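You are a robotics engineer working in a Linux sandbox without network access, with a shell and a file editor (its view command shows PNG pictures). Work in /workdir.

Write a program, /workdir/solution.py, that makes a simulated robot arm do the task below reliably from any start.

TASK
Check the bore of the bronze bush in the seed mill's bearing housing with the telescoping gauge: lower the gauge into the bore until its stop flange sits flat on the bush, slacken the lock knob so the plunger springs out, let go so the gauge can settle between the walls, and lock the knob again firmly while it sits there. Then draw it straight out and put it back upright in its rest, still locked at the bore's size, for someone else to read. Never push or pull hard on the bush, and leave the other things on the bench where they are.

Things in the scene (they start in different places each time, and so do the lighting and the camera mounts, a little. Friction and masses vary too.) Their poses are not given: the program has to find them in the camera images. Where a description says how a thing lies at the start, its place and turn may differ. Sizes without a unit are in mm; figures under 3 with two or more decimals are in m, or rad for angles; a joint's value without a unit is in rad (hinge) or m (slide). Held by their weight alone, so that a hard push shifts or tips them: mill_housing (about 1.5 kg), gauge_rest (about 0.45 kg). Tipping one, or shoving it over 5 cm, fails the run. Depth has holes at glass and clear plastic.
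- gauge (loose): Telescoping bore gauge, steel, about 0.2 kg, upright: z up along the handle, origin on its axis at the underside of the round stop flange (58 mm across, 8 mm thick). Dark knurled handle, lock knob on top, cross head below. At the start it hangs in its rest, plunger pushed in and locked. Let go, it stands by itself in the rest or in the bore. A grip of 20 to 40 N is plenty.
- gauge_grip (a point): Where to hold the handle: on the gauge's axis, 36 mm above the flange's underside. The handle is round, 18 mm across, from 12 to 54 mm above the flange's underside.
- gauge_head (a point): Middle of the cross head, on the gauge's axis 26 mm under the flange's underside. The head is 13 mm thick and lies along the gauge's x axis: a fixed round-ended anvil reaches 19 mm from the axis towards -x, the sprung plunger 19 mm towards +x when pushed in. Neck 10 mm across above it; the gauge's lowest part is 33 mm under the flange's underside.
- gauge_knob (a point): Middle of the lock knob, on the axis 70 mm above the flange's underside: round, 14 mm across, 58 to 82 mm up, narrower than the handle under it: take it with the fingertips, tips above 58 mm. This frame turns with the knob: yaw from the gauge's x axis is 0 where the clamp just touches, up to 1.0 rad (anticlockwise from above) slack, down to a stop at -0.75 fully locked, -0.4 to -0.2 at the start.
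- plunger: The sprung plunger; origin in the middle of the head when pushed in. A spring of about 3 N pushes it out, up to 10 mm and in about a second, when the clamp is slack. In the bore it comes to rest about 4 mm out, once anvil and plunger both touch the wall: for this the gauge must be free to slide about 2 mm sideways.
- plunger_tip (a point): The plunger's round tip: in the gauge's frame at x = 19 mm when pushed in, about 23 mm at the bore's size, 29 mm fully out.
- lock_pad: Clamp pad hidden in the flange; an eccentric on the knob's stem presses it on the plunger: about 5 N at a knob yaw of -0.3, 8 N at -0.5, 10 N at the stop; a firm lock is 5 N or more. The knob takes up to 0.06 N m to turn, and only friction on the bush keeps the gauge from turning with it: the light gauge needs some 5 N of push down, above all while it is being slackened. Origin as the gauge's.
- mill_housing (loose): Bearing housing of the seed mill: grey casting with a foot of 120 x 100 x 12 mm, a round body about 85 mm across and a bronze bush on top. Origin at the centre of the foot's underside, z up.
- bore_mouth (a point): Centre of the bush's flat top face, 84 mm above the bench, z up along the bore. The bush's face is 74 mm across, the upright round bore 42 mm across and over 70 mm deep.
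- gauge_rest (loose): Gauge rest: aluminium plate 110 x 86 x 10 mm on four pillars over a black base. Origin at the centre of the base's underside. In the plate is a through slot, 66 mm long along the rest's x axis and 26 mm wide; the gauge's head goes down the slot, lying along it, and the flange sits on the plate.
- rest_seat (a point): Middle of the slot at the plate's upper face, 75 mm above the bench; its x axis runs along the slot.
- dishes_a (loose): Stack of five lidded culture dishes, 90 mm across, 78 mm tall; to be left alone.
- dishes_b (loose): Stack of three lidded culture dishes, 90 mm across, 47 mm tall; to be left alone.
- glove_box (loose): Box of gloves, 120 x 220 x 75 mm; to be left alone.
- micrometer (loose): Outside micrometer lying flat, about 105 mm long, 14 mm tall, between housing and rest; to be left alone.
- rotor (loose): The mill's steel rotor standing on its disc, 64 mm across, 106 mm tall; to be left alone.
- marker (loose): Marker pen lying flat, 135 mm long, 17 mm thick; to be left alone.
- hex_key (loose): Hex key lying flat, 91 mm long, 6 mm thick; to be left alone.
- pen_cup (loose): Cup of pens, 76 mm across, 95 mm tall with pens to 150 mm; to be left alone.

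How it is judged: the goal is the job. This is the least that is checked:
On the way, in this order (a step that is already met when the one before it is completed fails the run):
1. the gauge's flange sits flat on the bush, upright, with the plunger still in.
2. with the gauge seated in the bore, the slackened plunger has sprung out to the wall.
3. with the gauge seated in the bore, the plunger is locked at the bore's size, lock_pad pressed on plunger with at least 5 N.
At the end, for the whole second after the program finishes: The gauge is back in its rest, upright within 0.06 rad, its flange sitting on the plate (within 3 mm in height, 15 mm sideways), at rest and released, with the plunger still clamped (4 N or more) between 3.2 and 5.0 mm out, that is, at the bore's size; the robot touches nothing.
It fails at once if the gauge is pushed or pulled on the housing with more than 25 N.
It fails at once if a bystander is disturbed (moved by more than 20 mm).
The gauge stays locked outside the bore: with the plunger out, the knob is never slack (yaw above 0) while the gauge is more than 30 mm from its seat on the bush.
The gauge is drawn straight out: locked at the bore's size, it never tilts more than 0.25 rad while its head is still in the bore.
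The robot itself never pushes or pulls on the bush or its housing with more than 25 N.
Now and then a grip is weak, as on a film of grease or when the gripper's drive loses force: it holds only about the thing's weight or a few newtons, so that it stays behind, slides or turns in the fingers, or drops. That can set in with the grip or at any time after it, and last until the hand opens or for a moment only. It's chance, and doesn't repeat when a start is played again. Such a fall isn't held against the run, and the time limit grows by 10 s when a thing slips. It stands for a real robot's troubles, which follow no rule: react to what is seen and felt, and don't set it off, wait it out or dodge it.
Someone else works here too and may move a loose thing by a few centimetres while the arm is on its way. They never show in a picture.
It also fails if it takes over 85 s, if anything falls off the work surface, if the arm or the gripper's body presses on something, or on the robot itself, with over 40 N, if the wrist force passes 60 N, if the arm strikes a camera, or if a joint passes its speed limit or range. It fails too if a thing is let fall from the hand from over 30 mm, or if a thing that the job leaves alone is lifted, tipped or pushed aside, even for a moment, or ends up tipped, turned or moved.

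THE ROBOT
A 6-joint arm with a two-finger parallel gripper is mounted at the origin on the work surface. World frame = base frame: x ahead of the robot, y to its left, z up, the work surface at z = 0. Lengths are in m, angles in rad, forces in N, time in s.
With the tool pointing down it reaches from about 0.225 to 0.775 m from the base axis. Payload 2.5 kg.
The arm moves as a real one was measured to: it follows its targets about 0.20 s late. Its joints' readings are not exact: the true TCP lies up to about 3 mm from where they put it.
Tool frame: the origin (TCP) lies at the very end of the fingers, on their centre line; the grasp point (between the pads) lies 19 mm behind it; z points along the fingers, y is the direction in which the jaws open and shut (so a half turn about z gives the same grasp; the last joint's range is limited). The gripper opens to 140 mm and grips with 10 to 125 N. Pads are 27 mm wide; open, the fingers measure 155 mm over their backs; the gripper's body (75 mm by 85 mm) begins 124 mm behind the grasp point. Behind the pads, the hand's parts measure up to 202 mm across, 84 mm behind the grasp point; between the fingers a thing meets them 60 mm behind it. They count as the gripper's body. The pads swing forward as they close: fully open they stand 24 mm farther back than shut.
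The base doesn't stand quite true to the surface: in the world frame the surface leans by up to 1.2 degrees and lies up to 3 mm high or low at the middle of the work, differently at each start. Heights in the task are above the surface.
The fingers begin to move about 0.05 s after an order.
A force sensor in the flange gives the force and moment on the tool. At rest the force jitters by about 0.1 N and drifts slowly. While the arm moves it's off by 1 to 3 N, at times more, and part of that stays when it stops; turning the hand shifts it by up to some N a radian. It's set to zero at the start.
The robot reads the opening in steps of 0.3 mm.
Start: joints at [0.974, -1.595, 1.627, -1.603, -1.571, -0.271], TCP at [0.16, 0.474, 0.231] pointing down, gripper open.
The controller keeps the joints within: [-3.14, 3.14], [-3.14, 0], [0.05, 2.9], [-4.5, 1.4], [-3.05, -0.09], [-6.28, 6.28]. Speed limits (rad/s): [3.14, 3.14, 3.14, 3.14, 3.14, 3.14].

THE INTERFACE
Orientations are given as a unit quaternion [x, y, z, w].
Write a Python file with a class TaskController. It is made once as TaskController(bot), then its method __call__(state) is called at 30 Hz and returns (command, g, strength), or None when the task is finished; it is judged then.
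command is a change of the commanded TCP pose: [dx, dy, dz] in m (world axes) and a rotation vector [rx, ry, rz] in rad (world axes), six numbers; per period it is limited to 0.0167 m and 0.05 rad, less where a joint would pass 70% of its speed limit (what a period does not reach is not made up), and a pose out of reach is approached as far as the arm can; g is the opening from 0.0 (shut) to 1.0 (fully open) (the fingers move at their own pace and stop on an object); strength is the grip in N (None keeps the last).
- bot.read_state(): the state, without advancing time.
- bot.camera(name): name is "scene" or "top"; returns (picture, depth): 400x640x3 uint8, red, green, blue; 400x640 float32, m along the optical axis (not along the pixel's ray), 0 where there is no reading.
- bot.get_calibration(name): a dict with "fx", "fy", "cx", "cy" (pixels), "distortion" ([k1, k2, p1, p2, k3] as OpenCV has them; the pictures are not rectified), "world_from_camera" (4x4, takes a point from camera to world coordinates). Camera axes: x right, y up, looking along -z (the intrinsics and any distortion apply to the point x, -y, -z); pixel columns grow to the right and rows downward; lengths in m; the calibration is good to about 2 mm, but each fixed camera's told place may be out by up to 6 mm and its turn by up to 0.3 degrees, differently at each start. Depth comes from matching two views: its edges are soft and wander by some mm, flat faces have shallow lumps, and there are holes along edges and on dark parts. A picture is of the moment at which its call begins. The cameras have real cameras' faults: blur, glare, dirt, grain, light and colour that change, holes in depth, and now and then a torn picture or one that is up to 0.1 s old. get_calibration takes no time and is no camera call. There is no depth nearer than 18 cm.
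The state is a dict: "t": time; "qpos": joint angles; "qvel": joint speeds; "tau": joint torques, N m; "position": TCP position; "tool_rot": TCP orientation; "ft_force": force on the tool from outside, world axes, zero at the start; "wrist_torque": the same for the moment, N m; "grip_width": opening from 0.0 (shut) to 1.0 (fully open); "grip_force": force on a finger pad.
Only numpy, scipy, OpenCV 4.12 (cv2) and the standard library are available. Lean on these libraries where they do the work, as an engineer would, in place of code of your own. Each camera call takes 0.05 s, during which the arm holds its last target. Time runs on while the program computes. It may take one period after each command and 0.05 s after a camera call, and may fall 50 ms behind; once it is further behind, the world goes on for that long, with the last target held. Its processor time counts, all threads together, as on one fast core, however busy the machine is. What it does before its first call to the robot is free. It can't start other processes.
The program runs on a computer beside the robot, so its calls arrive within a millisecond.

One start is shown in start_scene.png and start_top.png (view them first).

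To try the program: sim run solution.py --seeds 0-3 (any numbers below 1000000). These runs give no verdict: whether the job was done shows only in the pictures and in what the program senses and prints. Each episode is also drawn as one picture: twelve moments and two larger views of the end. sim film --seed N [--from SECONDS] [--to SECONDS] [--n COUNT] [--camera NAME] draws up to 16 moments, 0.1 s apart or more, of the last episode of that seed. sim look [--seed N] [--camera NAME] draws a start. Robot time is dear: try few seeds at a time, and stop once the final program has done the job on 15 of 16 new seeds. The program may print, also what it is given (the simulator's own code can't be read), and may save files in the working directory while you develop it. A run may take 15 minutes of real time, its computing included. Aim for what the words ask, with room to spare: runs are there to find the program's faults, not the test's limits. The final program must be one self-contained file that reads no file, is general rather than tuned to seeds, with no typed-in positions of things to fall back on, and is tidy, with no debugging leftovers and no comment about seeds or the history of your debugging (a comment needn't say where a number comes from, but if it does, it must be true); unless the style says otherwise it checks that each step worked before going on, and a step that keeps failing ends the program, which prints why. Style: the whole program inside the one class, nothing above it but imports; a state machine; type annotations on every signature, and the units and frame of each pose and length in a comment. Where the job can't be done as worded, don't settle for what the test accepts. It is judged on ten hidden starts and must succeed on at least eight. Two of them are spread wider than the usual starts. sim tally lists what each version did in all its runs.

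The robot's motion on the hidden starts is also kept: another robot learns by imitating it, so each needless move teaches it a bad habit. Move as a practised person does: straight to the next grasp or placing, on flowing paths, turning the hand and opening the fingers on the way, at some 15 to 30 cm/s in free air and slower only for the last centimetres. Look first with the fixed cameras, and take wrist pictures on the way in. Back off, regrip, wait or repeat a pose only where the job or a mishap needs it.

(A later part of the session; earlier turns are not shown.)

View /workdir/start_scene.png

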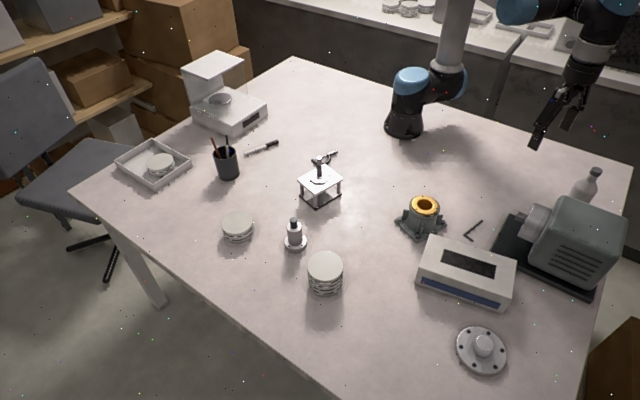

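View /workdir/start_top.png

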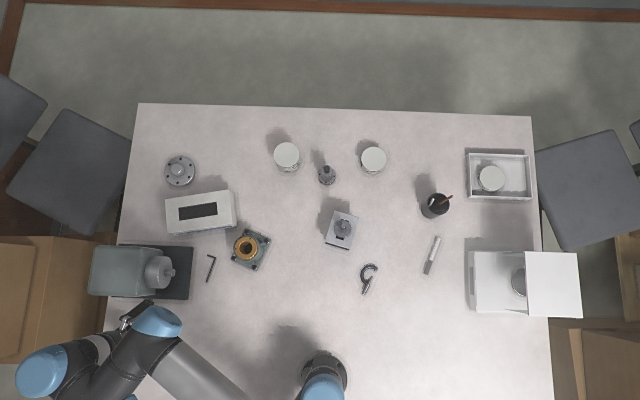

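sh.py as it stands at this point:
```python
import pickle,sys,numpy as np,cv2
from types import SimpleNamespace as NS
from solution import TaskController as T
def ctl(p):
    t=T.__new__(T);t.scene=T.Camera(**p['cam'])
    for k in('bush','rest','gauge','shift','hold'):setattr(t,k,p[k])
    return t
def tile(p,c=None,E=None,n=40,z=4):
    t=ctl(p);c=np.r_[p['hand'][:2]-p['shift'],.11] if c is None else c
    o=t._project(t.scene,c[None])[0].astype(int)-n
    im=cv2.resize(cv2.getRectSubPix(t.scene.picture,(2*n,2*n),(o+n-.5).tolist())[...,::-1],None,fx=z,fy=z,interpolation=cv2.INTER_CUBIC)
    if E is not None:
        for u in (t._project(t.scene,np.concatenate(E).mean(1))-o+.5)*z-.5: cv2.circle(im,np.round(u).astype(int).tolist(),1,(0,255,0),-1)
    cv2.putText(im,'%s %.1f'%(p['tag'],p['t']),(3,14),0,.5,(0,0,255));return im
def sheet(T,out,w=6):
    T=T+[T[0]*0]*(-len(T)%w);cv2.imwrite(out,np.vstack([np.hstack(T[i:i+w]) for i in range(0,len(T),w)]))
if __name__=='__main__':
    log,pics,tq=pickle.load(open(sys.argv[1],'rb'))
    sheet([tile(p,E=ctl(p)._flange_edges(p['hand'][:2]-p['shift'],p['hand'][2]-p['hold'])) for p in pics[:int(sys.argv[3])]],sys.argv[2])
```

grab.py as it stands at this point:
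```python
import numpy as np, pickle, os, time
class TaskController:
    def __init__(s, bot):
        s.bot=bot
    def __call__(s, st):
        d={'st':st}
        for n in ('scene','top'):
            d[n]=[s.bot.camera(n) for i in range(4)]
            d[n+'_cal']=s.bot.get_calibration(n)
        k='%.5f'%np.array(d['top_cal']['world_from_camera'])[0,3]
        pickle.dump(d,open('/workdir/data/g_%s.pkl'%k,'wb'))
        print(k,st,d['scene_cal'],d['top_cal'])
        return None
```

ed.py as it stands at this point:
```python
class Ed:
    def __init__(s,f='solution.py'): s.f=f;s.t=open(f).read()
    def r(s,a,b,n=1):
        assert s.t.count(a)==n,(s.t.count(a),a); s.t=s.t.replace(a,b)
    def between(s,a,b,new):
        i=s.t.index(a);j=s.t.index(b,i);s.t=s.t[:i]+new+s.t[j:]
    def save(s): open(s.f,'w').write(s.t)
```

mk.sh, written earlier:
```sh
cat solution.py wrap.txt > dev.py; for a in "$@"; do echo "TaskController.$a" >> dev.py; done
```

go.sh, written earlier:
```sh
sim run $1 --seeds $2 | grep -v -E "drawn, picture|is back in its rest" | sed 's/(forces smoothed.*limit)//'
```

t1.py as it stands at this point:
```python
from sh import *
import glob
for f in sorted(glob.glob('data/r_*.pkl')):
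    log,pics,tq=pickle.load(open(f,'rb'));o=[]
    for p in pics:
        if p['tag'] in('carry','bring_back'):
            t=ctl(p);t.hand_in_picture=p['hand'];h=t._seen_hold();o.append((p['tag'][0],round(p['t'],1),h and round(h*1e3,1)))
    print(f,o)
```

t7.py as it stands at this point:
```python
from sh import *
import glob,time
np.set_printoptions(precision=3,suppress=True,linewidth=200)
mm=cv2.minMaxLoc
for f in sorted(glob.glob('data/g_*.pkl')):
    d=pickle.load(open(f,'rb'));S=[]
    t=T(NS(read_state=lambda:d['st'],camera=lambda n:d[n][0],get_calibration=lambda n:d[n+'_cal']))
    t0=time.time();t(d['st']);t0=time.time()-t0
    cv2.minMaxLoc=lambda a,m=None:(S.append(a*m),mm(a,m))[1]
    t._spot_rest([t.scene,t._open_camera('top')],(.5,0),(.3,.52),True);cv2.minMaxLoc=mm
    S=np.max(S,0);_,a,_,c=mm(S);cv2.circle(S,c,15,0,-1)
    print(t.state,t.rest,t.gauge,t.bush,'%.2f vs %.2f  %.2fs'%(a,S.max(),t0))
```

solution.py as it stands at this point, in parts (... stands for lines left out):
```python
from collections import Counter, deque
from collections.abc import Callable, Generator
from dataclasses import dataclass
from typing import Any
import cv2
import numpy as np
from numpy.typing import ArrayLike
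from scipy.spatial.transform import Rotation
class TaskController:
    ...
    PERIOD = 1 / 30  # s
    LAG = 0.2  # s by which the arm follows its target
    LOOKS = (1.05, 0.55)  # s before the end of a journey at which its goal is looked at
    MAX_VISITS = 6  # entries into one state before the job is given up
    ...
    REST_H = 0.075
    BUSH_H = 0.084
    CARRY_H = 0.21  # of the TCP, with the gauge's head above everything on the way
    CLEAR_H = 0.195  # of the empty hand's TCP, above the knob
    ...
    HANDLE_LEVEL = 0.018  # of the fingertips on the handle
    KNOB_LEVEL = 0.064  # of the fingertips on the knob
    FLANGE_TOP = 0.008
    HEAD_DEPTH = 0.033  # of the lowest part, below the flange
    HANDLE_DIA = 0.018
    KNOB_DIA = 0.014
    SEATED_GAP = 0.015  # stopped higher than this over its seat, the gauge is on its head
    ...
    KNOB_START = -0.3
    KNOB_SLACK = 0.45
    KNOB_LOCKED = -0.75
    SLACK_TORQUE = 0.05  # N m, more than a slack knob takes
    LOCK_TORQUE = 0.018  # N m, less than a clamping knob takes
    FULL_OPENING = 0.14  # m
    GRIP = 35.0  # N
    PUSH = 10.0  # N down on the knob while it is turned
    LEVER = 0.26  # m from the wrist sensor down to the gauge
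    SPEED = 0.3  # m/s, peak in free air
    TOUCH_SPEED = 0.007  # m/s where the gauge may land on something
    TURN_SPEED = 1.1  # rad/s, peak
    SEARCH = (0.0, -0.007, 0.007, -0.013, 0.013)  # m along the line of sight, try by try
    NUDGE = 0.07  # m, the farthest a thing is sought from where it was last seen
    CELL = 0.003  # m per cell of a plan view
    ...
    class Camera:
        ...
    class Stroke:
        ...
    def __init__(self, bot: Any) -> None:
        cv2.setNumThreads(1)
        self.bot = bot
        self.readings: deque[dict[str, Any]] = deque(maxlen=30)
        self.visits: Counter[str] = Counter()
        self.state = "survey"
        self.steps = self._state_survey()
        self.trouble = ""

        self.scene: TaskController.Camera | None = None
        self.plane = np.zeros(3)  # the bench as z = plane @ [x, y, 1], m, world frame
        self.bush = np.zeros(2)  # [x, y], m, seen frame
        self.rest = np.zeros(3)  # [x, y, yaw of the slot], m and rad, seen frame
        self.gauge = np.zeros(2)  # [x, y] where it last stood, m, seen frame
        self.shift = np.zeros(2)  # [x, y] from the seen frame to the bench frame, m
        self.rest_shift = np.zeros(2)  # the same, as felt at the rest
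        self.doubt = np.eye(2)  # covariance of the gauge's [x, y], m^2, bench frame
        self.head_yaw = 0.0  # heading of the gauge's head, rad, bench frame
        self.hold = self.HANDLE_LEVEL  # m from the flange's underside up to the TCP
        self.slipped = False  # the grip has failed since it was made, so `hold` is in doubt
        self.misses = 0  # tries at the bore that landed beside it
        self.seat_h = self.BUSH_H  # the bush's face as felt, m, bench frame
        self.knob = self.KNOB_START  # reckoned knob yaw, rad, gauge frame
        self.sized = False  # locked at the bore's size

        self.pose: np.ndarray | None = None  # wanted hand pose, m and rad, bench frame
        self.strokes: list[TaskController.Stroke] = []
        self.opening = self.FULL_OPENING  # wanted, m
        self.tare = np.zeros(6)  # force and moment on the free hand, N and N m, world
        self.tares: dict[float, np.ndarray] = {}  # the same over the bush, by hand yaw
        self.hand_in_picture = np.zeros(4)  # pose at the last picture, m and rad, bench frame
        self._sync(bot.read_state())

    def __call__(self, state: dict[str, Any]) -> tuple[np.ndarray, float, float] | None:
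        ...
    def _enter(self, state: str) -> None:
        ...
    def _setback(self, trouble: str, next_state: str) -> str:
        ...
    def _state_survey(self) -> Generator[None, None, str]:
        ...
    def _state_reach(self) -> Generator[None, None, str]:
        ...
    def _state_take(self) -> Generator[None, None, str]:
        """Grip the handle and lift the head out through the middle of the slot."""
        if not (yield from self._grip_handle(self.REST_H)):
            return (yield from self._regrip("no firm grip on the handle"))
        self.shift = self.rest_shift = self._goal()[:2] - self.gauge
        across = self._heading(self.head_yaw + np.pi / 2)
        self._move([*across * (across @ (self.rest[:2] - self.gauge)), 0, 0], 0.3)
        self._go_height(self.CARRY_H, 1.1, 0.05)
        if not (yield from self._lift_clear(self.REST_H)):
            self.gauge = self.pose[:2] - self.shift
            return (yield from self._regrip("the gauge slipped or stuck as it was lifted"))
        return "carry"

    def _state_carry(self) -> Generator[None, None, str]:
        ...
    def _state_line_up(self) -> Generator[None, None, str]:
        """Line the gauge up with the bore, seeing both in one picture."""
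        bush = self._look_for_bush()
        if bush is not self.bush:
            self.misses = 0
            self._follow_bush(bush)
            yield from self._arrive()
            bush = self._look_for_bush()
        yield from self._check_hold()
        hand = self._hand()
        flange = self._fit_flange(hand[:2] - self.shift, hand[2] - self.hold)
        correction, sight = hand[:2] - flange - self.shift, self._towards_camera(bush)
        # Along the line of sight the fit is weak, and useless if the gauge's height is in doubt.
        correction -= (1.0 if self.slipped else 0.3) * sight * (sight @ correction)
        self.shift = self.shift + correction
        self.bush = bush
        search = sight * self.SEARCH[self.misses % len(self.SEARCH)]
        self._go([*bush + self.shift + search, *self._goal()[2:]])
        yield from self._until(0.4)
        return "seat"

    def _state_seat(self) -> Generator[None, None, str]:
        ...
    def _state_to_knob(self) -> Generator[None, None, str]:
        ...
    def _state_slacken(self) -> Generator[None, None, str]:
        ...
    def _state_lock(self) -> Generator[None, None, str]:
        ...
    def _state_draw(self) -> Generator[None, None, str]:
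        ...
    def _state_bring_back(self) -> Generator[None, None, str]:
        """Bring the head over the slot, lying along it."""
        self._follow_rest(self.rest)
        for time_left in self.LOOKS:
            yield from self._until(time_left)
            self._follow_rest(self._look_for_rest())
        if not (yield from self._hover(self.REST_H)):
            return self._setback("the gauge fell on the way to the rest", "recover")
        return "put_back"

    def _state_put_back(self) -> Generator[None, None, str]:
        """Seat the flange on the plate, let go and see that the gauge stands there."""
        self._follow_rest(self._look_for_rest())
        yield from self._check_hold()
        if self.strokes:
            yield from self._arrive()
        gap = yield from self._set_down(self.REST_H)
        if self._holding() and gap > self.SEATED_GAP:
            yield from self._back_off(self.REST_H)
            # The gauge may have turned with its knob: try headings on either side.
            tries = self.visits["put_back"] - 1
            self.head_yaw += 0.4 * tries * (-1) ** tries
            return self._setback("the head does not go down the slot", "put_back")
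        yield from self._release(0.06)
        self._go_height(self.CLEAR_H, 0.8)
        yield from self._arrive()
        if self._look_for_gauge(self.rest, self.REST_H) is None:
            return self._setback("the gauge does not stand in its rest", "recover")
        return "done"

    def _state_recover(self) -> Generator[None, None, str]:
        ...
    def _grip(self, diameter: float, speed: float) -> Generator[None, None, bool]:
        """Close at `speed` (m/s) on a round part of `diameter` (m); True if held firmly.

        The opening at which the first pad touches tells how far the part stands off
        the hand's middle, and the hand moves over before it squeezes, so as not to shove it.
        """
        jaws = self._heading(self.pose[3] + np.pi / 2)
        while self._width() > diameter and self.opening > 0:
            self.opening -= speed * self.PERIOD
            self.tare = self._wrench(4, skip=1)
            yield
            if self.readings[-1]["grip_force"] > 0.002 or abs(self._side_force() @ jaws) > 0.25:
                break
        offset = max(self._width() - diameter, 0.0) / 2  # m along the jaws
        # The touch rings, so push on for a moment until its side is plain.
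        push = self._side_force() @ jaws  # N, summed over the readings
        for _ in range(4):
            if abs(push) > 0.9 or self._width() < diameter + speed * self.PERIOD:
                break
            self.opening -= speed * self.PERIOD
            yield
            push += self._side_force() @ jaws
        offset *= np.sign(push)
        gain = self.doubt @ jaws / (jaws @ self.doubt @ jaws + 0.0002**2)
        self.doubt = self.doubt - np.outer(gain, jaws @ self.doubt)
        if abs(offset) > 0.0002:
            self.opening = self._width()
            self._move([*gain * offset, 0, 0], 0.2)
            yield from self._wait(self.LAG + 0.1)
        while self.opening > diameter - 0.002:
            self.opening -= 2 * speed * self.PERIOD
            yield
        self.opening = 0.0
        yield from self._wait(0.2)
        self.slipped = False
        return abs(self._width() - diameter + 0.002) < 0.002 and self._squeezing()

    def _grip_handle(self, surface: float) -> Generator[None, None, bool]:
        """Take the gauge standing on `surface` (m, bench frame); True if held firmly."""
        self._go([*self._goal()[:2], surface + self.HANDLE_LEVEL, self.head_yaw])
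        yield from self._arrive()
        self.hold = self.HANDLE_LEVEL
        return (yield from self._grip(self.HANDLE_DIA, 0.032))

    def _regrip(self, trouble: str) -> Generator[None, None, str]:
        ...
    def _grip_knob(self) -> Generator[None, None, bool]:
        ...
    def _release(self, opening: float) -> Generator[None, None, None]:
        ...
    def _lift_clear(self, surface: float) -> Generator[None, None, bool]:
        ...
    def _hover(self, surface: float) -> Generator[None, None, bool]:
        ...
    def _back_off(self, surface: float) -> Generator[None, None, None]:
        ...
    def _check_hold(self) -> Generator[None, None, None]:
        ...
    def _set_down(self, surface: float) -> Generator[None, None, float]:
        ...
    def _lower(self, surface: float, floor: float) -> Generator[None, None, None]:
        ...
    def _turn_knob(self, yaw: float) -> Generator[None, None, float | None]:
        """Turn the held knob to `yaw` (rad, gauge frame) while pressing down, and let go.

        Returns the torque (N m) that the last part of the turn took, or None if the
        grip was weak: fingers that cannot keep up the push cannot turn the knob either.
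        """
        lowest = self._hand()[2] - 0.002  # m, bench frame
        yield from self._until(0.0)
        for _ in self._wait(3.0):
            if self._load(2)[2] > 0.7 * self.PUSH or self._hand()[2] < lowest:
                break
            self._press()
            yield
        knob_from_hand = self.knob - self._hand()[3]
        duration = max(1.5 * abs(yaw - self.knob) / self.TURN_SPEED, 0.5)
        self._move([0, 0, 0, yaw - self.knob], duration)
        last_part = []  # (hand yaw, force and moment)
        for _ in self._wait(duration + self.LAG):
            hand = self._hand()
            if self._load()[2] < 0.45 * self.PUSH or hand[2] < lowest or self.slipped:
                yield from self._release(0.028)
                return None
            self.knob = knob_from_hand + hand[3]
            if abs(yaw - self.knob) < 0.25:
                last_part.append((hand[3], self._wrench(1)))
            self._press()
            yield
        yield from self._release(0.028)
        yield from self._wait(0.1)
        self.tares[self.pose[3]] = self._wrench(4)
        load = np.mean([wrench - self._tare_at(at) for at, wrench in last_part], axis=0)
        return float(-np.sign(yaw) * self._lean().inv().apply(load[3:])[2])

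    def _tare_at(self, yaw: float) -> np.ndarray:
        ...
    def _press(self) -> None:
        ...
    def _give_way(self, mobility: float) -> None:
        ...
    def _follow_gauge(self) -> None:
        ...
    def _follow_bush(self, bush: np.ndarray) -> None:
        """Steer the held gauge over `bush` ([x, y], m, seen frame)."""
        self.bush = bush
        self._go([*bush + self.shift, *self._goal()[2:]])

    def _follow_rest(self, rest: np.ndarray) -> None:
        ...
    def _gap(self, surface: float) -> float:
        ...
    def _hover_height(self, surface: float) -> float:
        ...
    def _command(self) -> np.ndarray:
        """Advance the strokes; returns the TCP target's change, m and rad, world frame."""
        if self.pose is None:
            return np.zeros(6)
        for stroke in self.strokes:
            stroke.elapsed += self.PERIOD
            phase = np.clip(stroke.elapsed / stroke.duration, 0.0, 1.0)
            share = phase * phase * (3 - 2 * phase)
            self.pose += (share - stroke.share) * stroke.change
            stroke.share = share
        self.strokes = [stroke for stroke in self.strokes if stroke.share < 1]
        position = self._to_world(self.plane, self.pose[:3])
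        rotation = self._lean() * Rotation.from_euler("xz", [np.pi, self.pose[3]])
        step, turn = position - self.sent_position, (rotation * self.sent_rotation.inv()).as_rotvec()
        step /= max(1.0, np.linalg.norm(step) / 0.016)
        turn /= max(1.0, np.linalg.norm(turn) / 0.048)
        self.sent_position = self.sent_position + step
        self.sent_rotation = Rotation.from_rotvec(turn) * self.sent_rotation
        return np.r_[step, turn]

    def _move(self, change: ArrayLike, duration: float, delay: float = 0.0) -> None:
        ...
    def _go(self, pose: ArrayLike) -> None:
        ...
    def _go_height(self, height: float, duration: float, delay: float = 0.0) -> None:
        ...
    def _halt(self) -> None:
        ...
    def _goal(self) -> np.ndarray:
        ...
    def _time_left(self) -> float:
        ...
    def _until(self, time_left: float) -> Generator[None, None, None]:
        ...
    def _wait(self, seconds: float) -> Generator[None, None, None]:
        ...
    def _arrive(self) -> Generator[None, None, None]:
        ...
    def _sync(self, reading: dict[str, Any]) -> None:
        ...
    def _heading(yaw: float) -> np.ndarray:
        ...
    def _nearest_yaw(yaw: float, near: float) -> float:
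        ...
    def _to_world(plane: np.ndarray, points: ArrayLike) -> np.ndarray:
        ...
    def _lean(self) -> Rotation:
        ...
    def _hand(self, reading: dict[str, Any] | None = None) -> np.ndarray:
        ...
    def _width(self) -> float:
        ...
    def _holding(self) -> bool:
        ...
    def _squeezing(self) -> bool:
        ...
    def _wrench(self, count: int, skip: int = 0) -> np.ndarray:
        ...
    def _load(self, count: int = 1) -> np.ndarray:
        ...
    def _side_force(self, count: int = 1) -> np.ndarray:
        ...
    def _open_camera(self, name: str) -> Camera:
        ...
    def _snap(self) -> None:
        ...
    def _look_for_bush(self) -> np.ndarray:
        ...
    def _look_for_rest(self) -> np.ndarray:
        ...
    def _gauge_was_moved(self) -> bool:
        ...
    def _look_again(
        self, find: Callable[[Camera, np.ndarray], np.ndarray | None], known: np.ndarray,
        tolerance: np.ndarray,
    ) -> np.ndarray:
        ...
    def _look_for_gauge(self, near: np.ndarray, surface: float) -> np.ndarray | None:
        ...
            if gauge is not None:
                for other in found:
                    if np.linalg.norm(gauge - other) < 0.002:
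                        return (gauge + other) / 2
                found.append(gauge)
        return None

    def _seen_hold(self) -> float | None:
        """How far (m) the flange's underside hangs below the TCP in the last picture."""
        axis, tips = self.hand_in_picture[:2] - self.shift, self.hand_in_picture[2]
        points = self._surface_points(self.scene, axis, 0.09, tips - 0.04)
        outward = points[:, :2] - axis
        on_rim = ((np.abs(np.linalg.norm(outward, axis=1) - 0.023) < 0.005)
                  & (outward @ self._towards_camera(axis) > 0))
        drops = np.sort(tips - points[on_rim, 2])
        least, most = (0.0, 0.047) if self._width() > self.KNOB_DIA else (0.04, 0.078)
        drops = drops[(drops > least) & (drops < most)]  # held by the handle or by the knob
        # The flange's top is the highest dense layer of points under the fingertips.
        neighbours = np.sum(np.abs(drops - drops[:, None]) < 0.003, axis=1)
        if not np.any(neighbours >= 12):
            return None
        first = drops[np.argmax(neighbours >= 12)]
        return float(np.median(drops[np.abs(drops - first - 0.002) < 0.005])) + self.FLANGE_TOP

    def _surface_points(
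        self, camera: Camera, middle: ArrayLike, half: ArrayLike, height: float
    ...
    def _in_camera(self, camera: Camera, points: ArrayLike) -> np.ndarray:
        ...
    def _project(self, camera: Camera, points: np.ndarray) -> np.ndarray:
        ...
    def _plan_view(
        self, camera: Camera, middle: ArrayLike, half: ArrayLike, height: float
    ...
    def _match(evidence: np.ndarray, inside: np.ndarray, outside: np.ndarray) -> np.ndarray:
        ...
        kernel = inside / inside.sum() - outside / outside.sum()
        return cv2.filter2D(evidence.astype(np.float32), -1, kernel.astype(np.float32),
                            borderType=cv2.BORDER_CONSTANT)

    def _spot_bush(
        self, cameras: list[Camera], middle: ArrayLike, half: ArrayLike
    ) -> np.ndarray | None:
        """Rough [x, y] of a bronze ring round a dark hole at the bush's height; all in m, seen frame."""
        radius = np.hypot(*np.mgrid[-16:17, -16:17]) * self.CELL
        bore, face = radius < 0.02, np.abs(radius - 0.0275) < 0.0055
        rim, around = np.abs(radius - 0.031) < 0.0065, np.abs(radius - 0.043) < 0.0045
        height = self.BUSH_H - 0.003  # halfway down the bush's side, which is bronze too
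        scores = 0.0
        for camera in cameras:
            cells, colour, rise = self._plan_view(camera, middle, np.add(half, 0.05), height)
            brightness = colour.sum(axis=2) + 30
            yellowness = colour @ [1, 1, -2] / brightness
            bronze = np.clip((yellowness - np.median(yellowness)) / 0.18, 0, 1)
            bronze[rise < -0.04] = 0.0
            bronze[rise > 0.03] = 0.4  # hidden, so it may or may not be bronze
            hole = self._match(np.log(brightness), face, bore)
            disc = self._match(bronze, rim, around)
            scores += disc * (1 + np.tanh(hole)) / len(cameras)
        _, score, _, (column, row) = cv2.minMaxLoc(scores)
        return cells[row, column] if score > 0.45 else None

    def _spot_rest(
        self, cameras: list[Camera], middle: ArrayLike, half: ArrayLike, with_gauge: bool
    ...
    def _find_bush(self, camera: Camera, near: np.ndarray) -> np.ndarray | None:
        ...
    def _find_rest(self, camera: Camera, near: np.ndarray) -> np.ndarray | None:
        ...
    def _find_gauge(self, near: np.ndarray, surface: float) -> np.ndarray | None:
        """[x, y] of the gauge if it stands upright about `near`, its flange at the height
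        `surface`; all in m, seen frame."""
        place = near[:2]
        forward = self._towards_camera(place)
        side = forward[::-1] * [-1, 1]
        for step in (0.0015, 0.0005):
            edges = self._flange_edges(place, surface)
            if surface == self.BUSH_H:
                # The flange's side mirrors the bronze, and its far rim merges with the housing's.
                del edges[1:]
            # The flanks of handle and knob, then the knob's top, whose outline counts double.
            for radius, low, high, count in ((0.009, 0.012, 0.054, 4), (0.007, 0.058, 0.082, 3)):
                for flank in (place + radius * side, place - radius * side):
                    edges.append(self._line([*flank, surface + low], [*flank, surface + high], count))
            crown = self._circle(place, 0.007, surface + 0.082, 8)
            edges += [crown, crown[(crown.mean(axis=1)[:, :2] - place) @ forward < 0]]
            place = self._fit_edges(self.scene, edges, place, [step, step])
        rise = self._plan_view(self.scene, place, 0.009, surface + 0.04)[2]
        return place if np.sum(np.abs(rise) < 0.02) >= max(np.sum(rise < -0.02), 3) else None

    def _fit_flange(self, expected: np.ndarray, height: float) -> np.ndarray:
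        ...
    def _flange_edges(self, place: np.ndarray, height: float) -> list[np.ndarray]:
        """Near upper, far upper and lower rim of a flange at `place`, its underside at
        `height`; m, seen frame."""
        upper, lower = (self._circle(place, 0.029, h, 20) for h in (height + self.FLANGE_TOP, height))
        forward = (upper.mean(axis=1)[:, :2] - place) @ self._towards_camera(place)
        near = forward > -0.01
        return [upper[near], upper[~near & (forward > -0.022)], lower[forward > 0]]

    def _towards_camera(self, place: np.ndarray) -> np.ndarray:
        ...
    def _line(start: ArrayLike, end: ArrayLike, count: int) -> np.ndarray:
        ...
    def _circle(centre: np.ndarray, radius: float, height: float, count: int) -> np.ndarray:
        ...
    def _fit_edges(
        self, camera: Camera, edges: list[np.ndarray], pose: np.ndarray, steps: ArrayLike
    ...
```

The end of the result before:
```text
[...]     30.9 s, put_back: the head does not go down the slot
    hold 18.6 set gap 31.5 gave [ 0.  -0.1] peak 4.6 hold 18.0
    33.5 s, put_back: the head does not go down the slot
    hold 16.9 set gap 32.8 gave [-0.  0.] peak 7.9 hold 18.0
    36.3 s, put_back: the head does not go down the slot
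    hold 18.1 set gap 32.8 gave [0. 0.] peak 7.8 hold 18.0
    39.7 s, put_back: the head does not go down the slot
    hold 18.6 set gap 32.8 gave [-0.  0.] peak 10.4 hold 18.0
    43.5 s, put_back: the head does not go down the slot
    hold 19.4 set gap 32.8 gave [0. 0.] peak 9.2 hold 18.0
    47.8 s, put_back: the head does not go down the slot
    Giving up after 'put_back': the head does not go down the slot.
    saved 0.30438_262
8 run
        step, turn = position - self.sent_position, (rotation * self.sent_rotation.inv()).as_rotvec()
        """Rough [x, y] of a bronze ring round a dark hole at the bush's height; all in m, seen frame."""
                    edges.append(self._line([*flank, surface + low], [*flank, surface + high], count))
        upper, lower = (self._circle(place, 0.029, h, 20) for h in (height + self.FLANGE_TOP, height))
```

```bash
cd /workdir; cat > t16.py <<'E'
from sh import *
import glob
np.set_printoptions(precision=2,suppress=True,linewidth=300)
for k in sys.argv[2:]:
    log,pics,_=pickle.load(open(glob.glob(f'data/r_*_{k}.pkl')[0],'rb'))
    for tag in sys.argv[1].split(','):
        L=[l for l in log if l['tag']==tag];w=np.array([l['w'] for l in L]);i=np.flatnonzero((np.diff(w)>0)&(w[:-1]>0))
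        if not len(i): continue
        i=i[0]+1;y=L[i]['pose'][3];M=np.array([l['wrist_torque'][:2]@[np.cos(y),np.sin(y)] for l in L])/.26;F=np.array([l['ft_force'][:2]@[-np.sin(y),np.cos(y)] for l in L]);s=slice(i-5,i+3)
        print(k,tag,'M',M[s]-M[i-11:i-5].mean(),'F',(F[s]-F[i-11:i-5].mean()).round(1),'gf',np.array([l['grip_force'] for l in L[s]]),'w',np.array([l['grip_width']*140 for l in L[s]]).round(1))
        if tag=='take':print('      later',(M[i+3:i+22]-M[i-11:i-5].mean()).round(1))
E
python3 t16.py take,slacken,lock 192 193 198 249 270 262; sim run grab.py --seeds 37 >/dev/null; python3 - <<'E'
from sh import *
d=pickle.load(open('data/g_0.32303.pkl','rb'))
t=T(NS(read_state=lambda:d['st'],camera=lambda n:d[n][0],get_calibration=lambda n:d[n+'_cal']))
mm=cv2.minMaxLoc;S=[]
def m2(a,m=None): r=mm(a,m);S.append(r[1]);return r
cv2.minMaxLoc=m2
C=[t._open_camera(n) for n in('scene','top')];t.scene=C[0]
for c in(C,C[:1],C[1:]):
    print(t._spot_bush(c,(.5,0),(.3,.52)),S[-1]);S.clear();r=t._spot_rest(c,(.5,0),(.3,.52),True);print(r,max(S))
S.clear();r=t._find_rest(C[0],r);print(r,max(S))
if r is not None: print(t._find_gauge(r,.075))
im=np.hstack([c.picture[...,::-1] for c in C]);dp=np.hstack([cv2.applyColorMap((c.depth*600%255).astype('u1'),cv2.COLORMAP_TURBO)*(c.depth>0)[...,None] for c in C])
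cv2.imwrite('a.png',cv2.resize(np.vstack([im,dp]).astype('u1'),None,fx=1.5,fy=1.5))
E
```

View /workdir/a.png

```text
192 take M [-0.01  0.    0.06  0.03 -0.32 -0.3   1.38  0.23] F [-0.2  0.1 -0.1 -0.  -0.5 -0.4  0.7  0.2] gf [0.   0.   0.   0.   0.   0.   8.29 0.19] w [23.6 22.7 21.5 20.5 19.6 18.3 17.4 18. ]
      later [ 0.1  0.1 -0.   0.5  0.7  0.7  0.6  0.6  2.  -0.   1.2  1.4  1.4  1.2  1.3  1.3  1.3  1.3  1.1]
192 slacken M [ 0.03  0.05  0.   -0.11  0.91  0.91  0.82 -0.04] F [ 0.2  0.4 -0.3  0.1  1.1  0.7  0.8  0.3] gf [0.   0.   0.   0.   0.31 0.33 0.33 0.  ] w [20.8 20.2 19.3 18.7 18.  17.1 16.5 16.8]
193 take M [ 0.06 -0.03  0.02 -0.35 -0.3  -0.19  1.02  0.29] F [-0.1  0.3 -0.  -0.7 -0.4 -0.4  0.8  0.2] gf [0.   0.   0.04 0.01 0.01 0.03 8.59 0.36] w [23.6 22.7 21.5 20.5 19.6 18.3 17.4 18. ]
      later [-0.   0.   0.6  0.8  0.7  0.7  0.6  0.6  1.5  0.1  1.   1.1  1.1  1.1  1.2  1.1  1.1  1.1  0.9]
193 lock M [-0.03  0.01 -0.02 -0.07  0.56  1.36  1.61  0.13] F [ 0.1  0.  -0.  -0.   0.6  1.1  1.1  0.1] gf [0.   0.   0.   0.   0.28 0.52 0.64 0.1 ] w [22.4 21.8 20.8 20.2 19.6 18.7 18.  18.3]
198 take M [ 0.01  0.14  0.23  0.15  0.21  0.2   0.15 -0.03] F [ 0.  -0.1 -0.   0.1  0.1  0.3  0.3 -0.1] gf [0.   0.01 0.   0.   0.   0.   0.   0.  ] w [30.2 28.9 28.  27.1 25.8 24.9 23.6 24.6]
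      later [-0.1 -0.1 -0.2 -0.9 -0.6 -0.4 -0.4 -0.5  0.4 -3.1 -3.7  0.5 -1.6 -2.9 -2.7 -2.5 -2.6 -2.6 -2.6]
198 slacken M [-0.01  0.05 -0.01 -0.03 -0.03  1.02  0.95 -0.02] F [ 0.1  0.   0.2  0.  -0.   1.1  0.8 -0.1] gf [0.   0.   0.   0.   0.   0.37 0.35 0.  ] w [22.4 21.5 20.8 20.2 19.3 18.7 18.  18.3]
198 lock M [-0.04 -0.09 -0.02  0.01 -0.01  1.43  1.32  0.27] F [0.2 0.2 0.1 0.4 0.1 1.1 1.1 0.1] gf [0.   0.   0.   0.   0.   0.54 0.52 0.12] w [20.2 19.6 18.7 18.  17.1 16.5 15.9 16.2]
249 take M [ 0.03  0.04 -0.02  0.36  0.45  0.42  0.37 -0.07] F [-0.   0.1  0.1  0.4  0.5 -0.   0.3 -0.4] gf [0.   0.   0.   0.01 0.   0.   0.   0.  ] w [25.8 24.9 23.6 22.7 21.5 20.5 19.6 20.2]
      later [-0.1 -0.2 -0.1 -0.1 -0.6 -0.7 -0.6 -0.6  0.7 -1.6 -0.5 -1.3 -1.3 -1.4 -1.3 -1.3 -1.3 -1.2 -1.2]
249 slacken M [ 0.05  0.03 -0.06  0.    0.91  1.07  1.21  0.43] F [-0.3 -0.2  0.1 -0.   0.9  0.6  1.   0.2] gf [0.   0.   0.   0.01 0.34 0.4  3.76 0.27] w [18.  17.1 16.5 15.9 14.9 14.3 13.7 14. ]
249 lock M [ 0.04 -0.08 -0.04 -0.03 -0.03  1.49  1.34  0.14] F [ 0.1  0.  -0.   0.1  0.2  1.1  1.2 -0.1] gf [0.   0.   0.   0.   0.   0.56 0.52 0.06] w [22.4 21.8 20.8 20.2 19.6 18.7 18.  18.3]
270 take M [-0.   -0.01  0.02  0.02  0.02 -1.18  0.25  0.08] F [ 0.   0.1  0.1 -0.3 -0.2 -1.   0.3 -0.2] gf [0.   0.   0.   0.   0.   0.29 0.02 0.  ] w [31.1 30.2 28.9 28.  27.1 25.8 24.9 25.5]
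      later [ 0.1  0.1  0.2  0.1  0.  -0.  -0.  -0.1 -0.1 -0.1 -0.   2.6 -0.5  0.4  0.6  1.   1.   0.9  0.9]
270 lock M [ 0.04 -0.01  0.06 -0.    0.06  1.    1.19  0.46] F [-0.2 -0.1 -0.1 -0.1  0.   0.5  0.7  0.2] gf [0.   0.   0.   0.   0.   0.41 0.46 0.2 ] w [21.8 20.8 20.2 19.6 18.7 18.  17.4 17.7]
262 take M [-0.    0.09  0.14  0.11  0.15  0.18  0.11 -0.  ] F [0.2 0.3 0.1 0.4 0.3 0.5 0.7 0.3] gf [0.   0.03 0.02 0.03 0.02 0.02 0.02 0.  ] w [30.2 28.9 28.  27.1 25.8 24.9 23.6 24.6]
      later [-0.  -0.2 -0.1 -0.5 -0.7 -0.4 -0.5 -0.6 -4.  -2.9 -3.5 -0.3 -2.9 -3.6 -3.4 -3.5 -3.5 -3.6 -3.5]
262 lock M [-0.01 -0.04 -0.05 -0.03 -0.06  1.01  1.1  -0.02] F [-0.3  0.3  0.1 -0.1 -0.3  0.8  0.6 -0.2] gf [0.   0.   0.   0.   0.   0.4  0.43 0.07] w [21.8 20.8 20.2 19.6 18.7 18.  17.4 17.7]
[ 0.446 -0.072] 0.5796980857849121
[ 0.599       0.084      -0.39269908] 1.098629117012024
None 0.3240708112716675
[ 0.599       0.087      -0.52359878] 1.030507206916809
[ 0.443 -0.075] 1.0242462158203125
[ 0.599       0.081      -0.39269908] 1.2522112131118774
[ 0.59546     0.08454    -0.45359878] 0.6305071711540222
[0.597305 0.087945]
```

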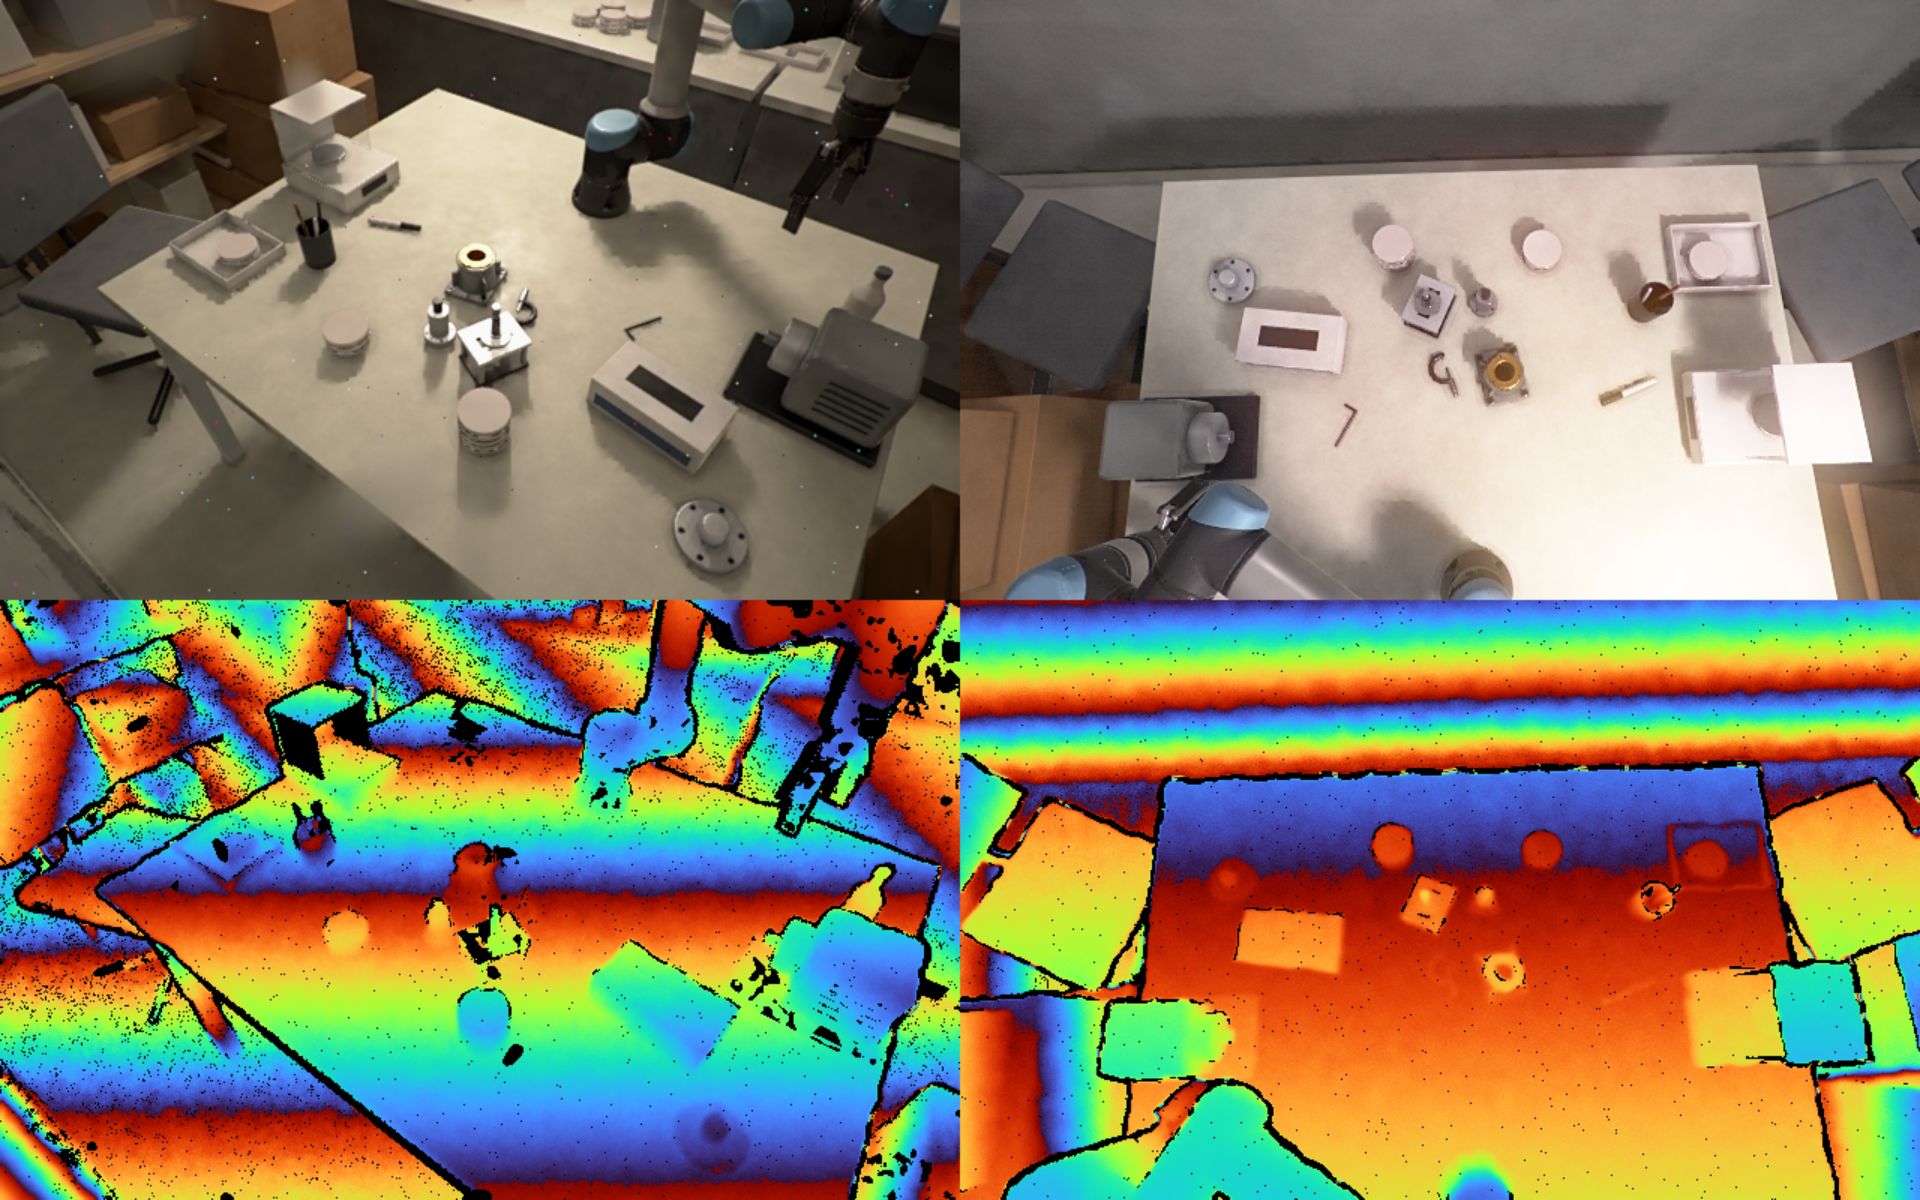

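```bash
cd /workdir; python3 - <<'E'
from ed import Ed
e=Ed()
e.between("        # The touch rings, so push on","        while self.opening > diameter - 0.002",'''        gain = self.doubt @ jaws / (jaws @ self.doubt @ jaws + 0.0002**2)
        self.doubt = self.doubt - np.outer(gain, jaws @ self.doubt)
        if offset > 0.0002:
            yield from self._move_over(gain * offset, jaws)
''')
e.r("    def _grip_handle(",'''    def _move_over(self, way: np.ndarray, jaws: np.ndarray) -> Generator[None, None, None]:
        """Stop closing and move by plus or minus `way` ([x, y], m, bench frame), towards the
        pad that touched; `jaws` is the unit vector to the pad on the plus side."""
        self.opening = self._width()
        # Once the part has bounced off the pad, the sensor shows the recoil instead.
        vote = self._side_force() @ jaws * (self.readings[-1]["grip_force"] - 0.05)
        yield
        vote += self._side_force() @ jaws * (self.readings[-1]["grip_force"] - 0.05)
        side = np.sign(vote)
        self._move([*side * way, 0, 0], 0.2)
        yield from self._wait(0.1)
        for _ in self._wait(self.LAG):
            if self.readings[-1]["grip_force"] > 0.1 and side * self._side_force(2) @ jaws < -0.3:
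                self._move([*-2 * side * way, 0, 0], 0.25)  # it resists, so it is the other side
                yield from self._arrive()
                return
            yield

    def _grip_handle(''')
e.between("        hand = self._hand()\n        flange =","        self.bush = bush\n        search","        self._sight_gauge()\n")
e.r("search = sight * self.SEARCH","search = self._towards_camera(bush) * self.SEARCH")
e.r("    def _seen_hold(",'''    def _sight_gauge(self) -> None:
        """Correct `shift` by where the held gauge shows in the last picture."""
        hand = self.hand_in_picture
        flange = self._fit_flange(hand[:2] - self.shift, hand[2] - self.hold)
        correction, sight = hand[:2] - flange - self.shift, self._towards_camera(flange)
        # Along the line of sight the fit is weak, and useless if the gauge's height is in doubt.
        correction -= (1.0 if self.slipped else 0.3) * sight * (sight @ correction)
        self.shift = self.shift + correction

    def _seen_hold(''')
e.r('''        self._follow_rest(self._look_for_rest())
        yield from self._check_hold()
''','''        tries = self.visits["put_back"] - 1
        rest = self._look_for_rest()
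        yield from self._check_hold()
        if tries:
            self._sight_gauge()
            self.rest_shift = self.shift
        self._follow_rest(rest)
''')
e.r('''            tries = self.visits["put_back"] - 1
            self.head_yaw''','''            self.head_yaw''')
e.r("# The gauge may have turned with its knob: try headings on either side.","# If a fresh look does not help, the gauge has turned: try either side.")
e.r("            bronze[rise < -0.04] = 0.0\n","""            glare = np.clip((colour[..., 0] - 215) / 25, 0, 1) * ~(np.abs(rise) > 0.012)
            bronze = np.maximum(bronze, glare)
            bronze[rise < -0.04] = 0.0
""")
e.r("        return place if np.sum(np.abs(rise) < 0.02) >= max(np.sum(rise < -0.02), 3) else None","""        handle = np.sum(np.abs(rise) < 0.02) + 0.3 * np.sum(np.isnan(rise))
        return place if handle >= np.sum(rise < -0.02) else None""")
e.r("        step, turn = position - self.sent_position, (rotation * self.sent_rotation.inv()).as_rotvec()","        step = position - self.sent_position\n        turn = (rotation * self.sent_rotation.inv()).as_rotvec()")
e.r("round a dark hole at the bush's height; all in m, seen frame.","round a dark hole; all in m, seen frame.")
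e.r("                    edges.append(self._line([*flank, surface + low], [*flank, surface + high], count))","                    ends = [*flank, surface + low], [*flank, surface + high]\n                    edges.append(self._line(*ends, count))")
e.r("        upper, lower = (self._circle(place, 0.029, h, 20) for h in (height + self.FLANGE_TOP, height))","        upper = self._circle(place, 0.029, height + self.FLANGE_TOP, 20)\n        lower = self._circle(place, 0.029, height, 20)")
e.save()
E
cat > t17.py <<'E'
from sh import *
import glob
np.set_printoptions(precision=1,suppress=True,linewidth=220)
mm=cv2.minMaxLoc;S=[0]
def m2(a,m=None): S[0]=a;return mm(a,m)
cv2.minMaxLoc=m2
def rep(t,c):
    r=t._spot_bush(c,(.5,0),(.3,.52));A=S[0].copy();_,a,_,x=mm(A);cv2.circle(A,x,20,0,-1);return r,'%.2f/%.2f'%(a,A.max())
R={}
for f in sorted(glob.glob('data/r_*.pkl')):
    pics=pickle.load(open(f,'rb'))[1]
    if pics:R[f[7:14]]=pics[0]
for p in R.values():
    t=ctl(p);r,s=rep(t,[t.scene]);print(s,'%.1f'%(np.linalg.norm(t._find_bush(t.scene,r)-t.bush)*1e3),end=' | ')
for f in sorted(glob.glob('data/g_*.pkl')):
    d=pickle.load(open(f,'rb'));t=T(NS(read_state=lambda:d['st'],camera=lambda n:d[n][0],get_calibration=lambda n:d[n+'_cal']))
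    C=[t._open_camera(n) for n in('scene','top')];print('\n',[rep(t,c)[1] for c in(C,C[:1],C[1:])],end='')
E
python3 t17.py; echo; sh mk.sh; sh go.sh dev.py 36-41
```

```text
1.38/0.15 4.6 | 1.33/0.19 0.0 | 0.94/0.54 33.8 | 1.55/0.28 0.0 | 0.93/0.70 33.9 | 1.35/0.34 0.2 | 1.46/0.29 0.3 | 1.17/0.38 0.0 | 1.34/0.31 0.0 | 1.48/0.24 0.3 | 1.21/0.31 0.0 | 1.25/0.19 0.0 | 1.12/0.62 0.2 | 1.39/0.27 0.5 | 1.49/0.33 25.5 | 1.35/0.54 0.0 | 0.95/0.44 0.0 | 1.10/0.41 0.2 | 1.32/0.59 0.2 | 1.22/0.36 0.0 | 1.04/0.69 0.0 | 1.43/0.32 0.3 | 1.57/0.40 0.1 | 1.28/0.34 0.0 | 1.30/0.31 0.4 | 1.23/0.28 0.1 | 1.35/0.16 0.3 | 1.16/0.36 0.3 | 1.18/0.43 0.2 | 0.79/0.55 3.0 | 1.24/0.51 1.1 | 0.99/0.44 0.0 | 0.99/0.53 0.2 | 1.29/0.32 0.1 | 1.31/0.31 0.4 | 1.32/0.32 0.4 | 1.44/0.42 0.0 | 1.07/0.50 0.0 | 1.42/0.34 0.5 | 1.37/0.46 0.9 | 
 ['1.37/0.29', '1.47/0.48', '1.54/0.24']
 ['1.08/0.34', '1.16/0.67', '1.41/0.32']
 ['1.30/0.19', '1.29/0.32', '1.36/0.17']
 ['1.10/0.30', '1.25/0.50', '1.04/0.58']
 ['1.37/0.40', '1.37/0.49', '1.51/0.64']
 ['0.88/0.12', '1.35/0.17', '0.66/0.19']
 ['1.05/0.18', '1.28/0.30', '1.53/0.20']
seed 36: ran (49.13 s, 0.25 s of it while the program computed)
  peaks : {'wrist_N': 10.6, 'joint_speed': 0.34}
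  printed:
    bush [450.3 102.2] rest [ 454.5 -244.   376.2] g-r [1.4 1.2] shift [-1.8 -5.1]
    grip [ 2.  -5.1] take 7.6 shift [  0.2 -10.2]; hold 19.8 hold 17.7 line_up 10.1 shift [ 1.7 -7.5]; set gap -0.1 gave [ 0. -0.] peak 10.1 hold 18.0
    seated g-b [0.5 0.2] across 0.0
    grip [-3.7 -1.4] turn 23 moved [-0.9  0.1 -0.4] side 2.7 Fz 7.8..11.0
    grip [-0.9 -0.4] turn 44 moved [ 0.3 -0.3 -0.4] side 1.6 Fz 8.1..10.8
    lock 23.9 shift [-2.6 -9.5]; grip [0. 0.] 25.7 s, draw: the gauge slipped or stuck as it was drawn
    grip [0. 0.] hold 19.9 hold 11.8 set gap 0.3 gave [0. 0.] peak 9.2 hold 18.0
    DONE at 35.3
    grip [0. 0.] PLUNGER 4.18 [ 11.7 -12.1]
    saved 0.35525_498
seed 37: ran (46.23 s, 0.24 s of it while the program computed)
  peaks : {'wrist_N': 10.67, 'joint_speed': 0.42}
  printed:
    bush [439.8 -71.1] rest [ 595.5   84.5 -453.6] g-r [1.8 3.4] shift [ 0.9 -1.4]
    grip [-1.7 -3.5] take 6.6 shift [-0.8 -4.9]; hold 18.6 hold 18.3 line_up 8.6 shift [-0.1 -6.2]; set gap -0.3 gave [0. 0.] peak 11.7 hold 18.0
    seated g-b [1.8 2.7] across -3.2
    grip [-1.9  1. ] turn 19 moved [-1.4 -1.3 -0.4] side 2.4 Fz 8.6..11.0
    grip [-1.9  0.8] turn 46 moved [-0.4  0.4 -0.4] side 2.2 Fz 7.9..10.9
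    lock 22.6 shift [-4.8 -5.7]; grip [0. 0.] hold 21.2 hold 20.5 set gap 0.3 gave [0. 0.] peak 8.1 hold 18.0
    DONE at 32.2
    grip [0. 0.] PLUNGER 3.67 [ 13.2 -11.1]
    saved 0.32303_491
seed 38: ran (47.74 s, 0.28 s of it while the program computed)
  peaks : {'wrist_N': 10.85, 'joint_speed': 0.34}; upsets: ['mill_housing was moved 34 mm at 1.9 s']
  printed:
    bush [416.4 133.5] rest [ 629.5 -178.3    9.4] g-r [ 0.3 -1.3] shift [3.7 4.6]
    grip [0. 0.] take 7.5 shift [3.7 4.6]; MOVED carry [ 26.9 -20.6] hold 19.5 hold 20.4 line_up 10.1 shift [3. 3.]; set gap 0.4 gave [0.1 0. ] peak 9.8 hold 18.0
    seated g-b [-0.2 -0.7] across -0.7
    grip [-0.8  0. ] turn 23 moved [-0.7  0.6 -0.4] side 2.0 Fz 8.1..11.1
    grip [0. 0.] turn 34 moved [-0.1 -0.5 -0.5] side 2.7 Fz 8.6..10.8
    lock 23.8 shift [2.2 3.1]; grip [0. 0.] hold 19.4 hold 20.1 set gap 0.3 gave [0. 0.] peak 7.2 hold 18.0
    DONE at 33.9
    grip [0. 0.] PLUNGER 4.17 [ 11.3 -12.5]
    saved 0.30437_489
seed 39: ran (46.73 s, 0.25 s of it while the program computed)
  peaks : {'wrist_N': 11.14, 'joint_speed': 0.34}
  printed:
    bush [ 419.1 -187.7] rest [ 523.9  127.2 -270.2] g-r [1.7 1. ] shift [-3.1 -2.9]
    grip [-0.6 -2.3] take 6.3 shift [-3.8 -5.1]; hold 15.7 hold 15.4 line_up 8.7 shift [-3.5 -5.8]; set gap -0.8 gave [0. 0.] peak 11.0 hold 18.0
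    seated g-b [3.1 1.4] across 2.2
    grip [-1.5  0.5] turn 22 moved [-0.9 -0.7 -0.4] side 2.7 Fz 8.0..11.5
    grip [-2.   0.4] turn 39 moved [-0.2 -0.1 -0.5] side 2.2 Fz 8.4..11.1
    lock 22.7 shift [-7.6 -6.2]; grip [0. 0.] hold 15.2 hold 20.6 set gap 0.3 gave [0. 0.] peak 9.3 hold 18.0
    DONE at 32.8
    grip [0. 0.] PLUNGER 4.01 [ 12.7 -11.3]
    saved 0.30966_490
seed 40: ran (53.08 s, 0.25 s of it while the program computed)
  peaks : {'wrist_N': 10.02, 'joint_speed': 0.34}
  printed:
    bush [ 564.2 -185.1] rest [ 527.3  287.8 -153.6] g-r [ 4.6 -0.3] shift [-3.6 -4.4]
    grip [-0.6 -3.9] take 5.8 shift [-4.2 -8.3]; hold 18.5 hold 20.3 line_up 8.9 shift [-6.4 -6.4]; set gap 30.3 gave [0.3 0. ] peak 4.4 hold 18.0
    11.7 s, seat: the head landed beside the bore
    hold 23.3 line_up 11.8 shift [-7.2 -6.2]; set gap 33.0 gave [-0.1  0. ] peak 8.4 hold 18.0
    14.1 s, seat: the head landed beside the bore
    hold 20.2 line_up 14.3 shift [-3.9 -5.2]; set gap 0.9 gave [-0.2  0. ] peak 8.3 hold 18.0
    seated g-b [2.5 4.3] across 4.7
    grip [0. 0.] turn 16 moved [-0.6 -3.4 -0.5] side 2.1 Fz 7.5..11.1
    grip [-2.1  0.2] turn 52 moved [-0.7  0.6 -0.5] side 1.9 Fz 8.4..10.8
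    lock 28.0 shift [-2.2 -3. ]; grip [-0.1 -0.3] hold 17.8 hold 18.5 set gap 0.3 gave [0. 0.] peak 8.3 hold 18.0
    DONE at 39.1
    grip [0. 0.] PLUNGER 3.84 [ 12.6 -11.5]
    saved 0.34567_560
seed 41: ran (47.4 s, 0.23 s of it while the program computed)
  peaks : {'wrist_N': 10.51, 'joint_speed': 0.34}; upsets: ['mill_housing was moved 15 mm at 8.2 s']
  printed:
    bush [639.1  77.5] rest [ 505.  -199.2  100.1] g-r [1.6 3. ] shift [-2.2  1.4]
    grip [ 0.5 -5.4] take 7.4 shift [-1.6 -4. ]; MOVED carry [  0.9 -14.9] hold 16.5 hold 17.2 line_up 9.7 shift [-0.3 -4.9]; set gap -0.2 gave [-0.  0.] peak 6.7 hold 18.0
    seated g-b [ 0.6 -0.7] across -0.8
    grip [0. 0.] turn 27 moved [-0.2  0.1 -0.6] side 1.9 Fz 7.5..10.8
    grip [-0.9 -0.2] turn 37 moved [-0.7  0.2 -0.6] side 1.5 Fz 7.4..10.7
    lock 23.7 shift [-1.6 -4.7]; grip [0. 0.] hold 13.9 hold 19.9 set gap 0.4 gave [-0.  0.] peak 10.1 hold 18.0
    DONE at 33.5
    grip [0. 0.] PLUNGER 4.06 [ 11.3 -12.6]
    saved 0.30438_546
6 run
```

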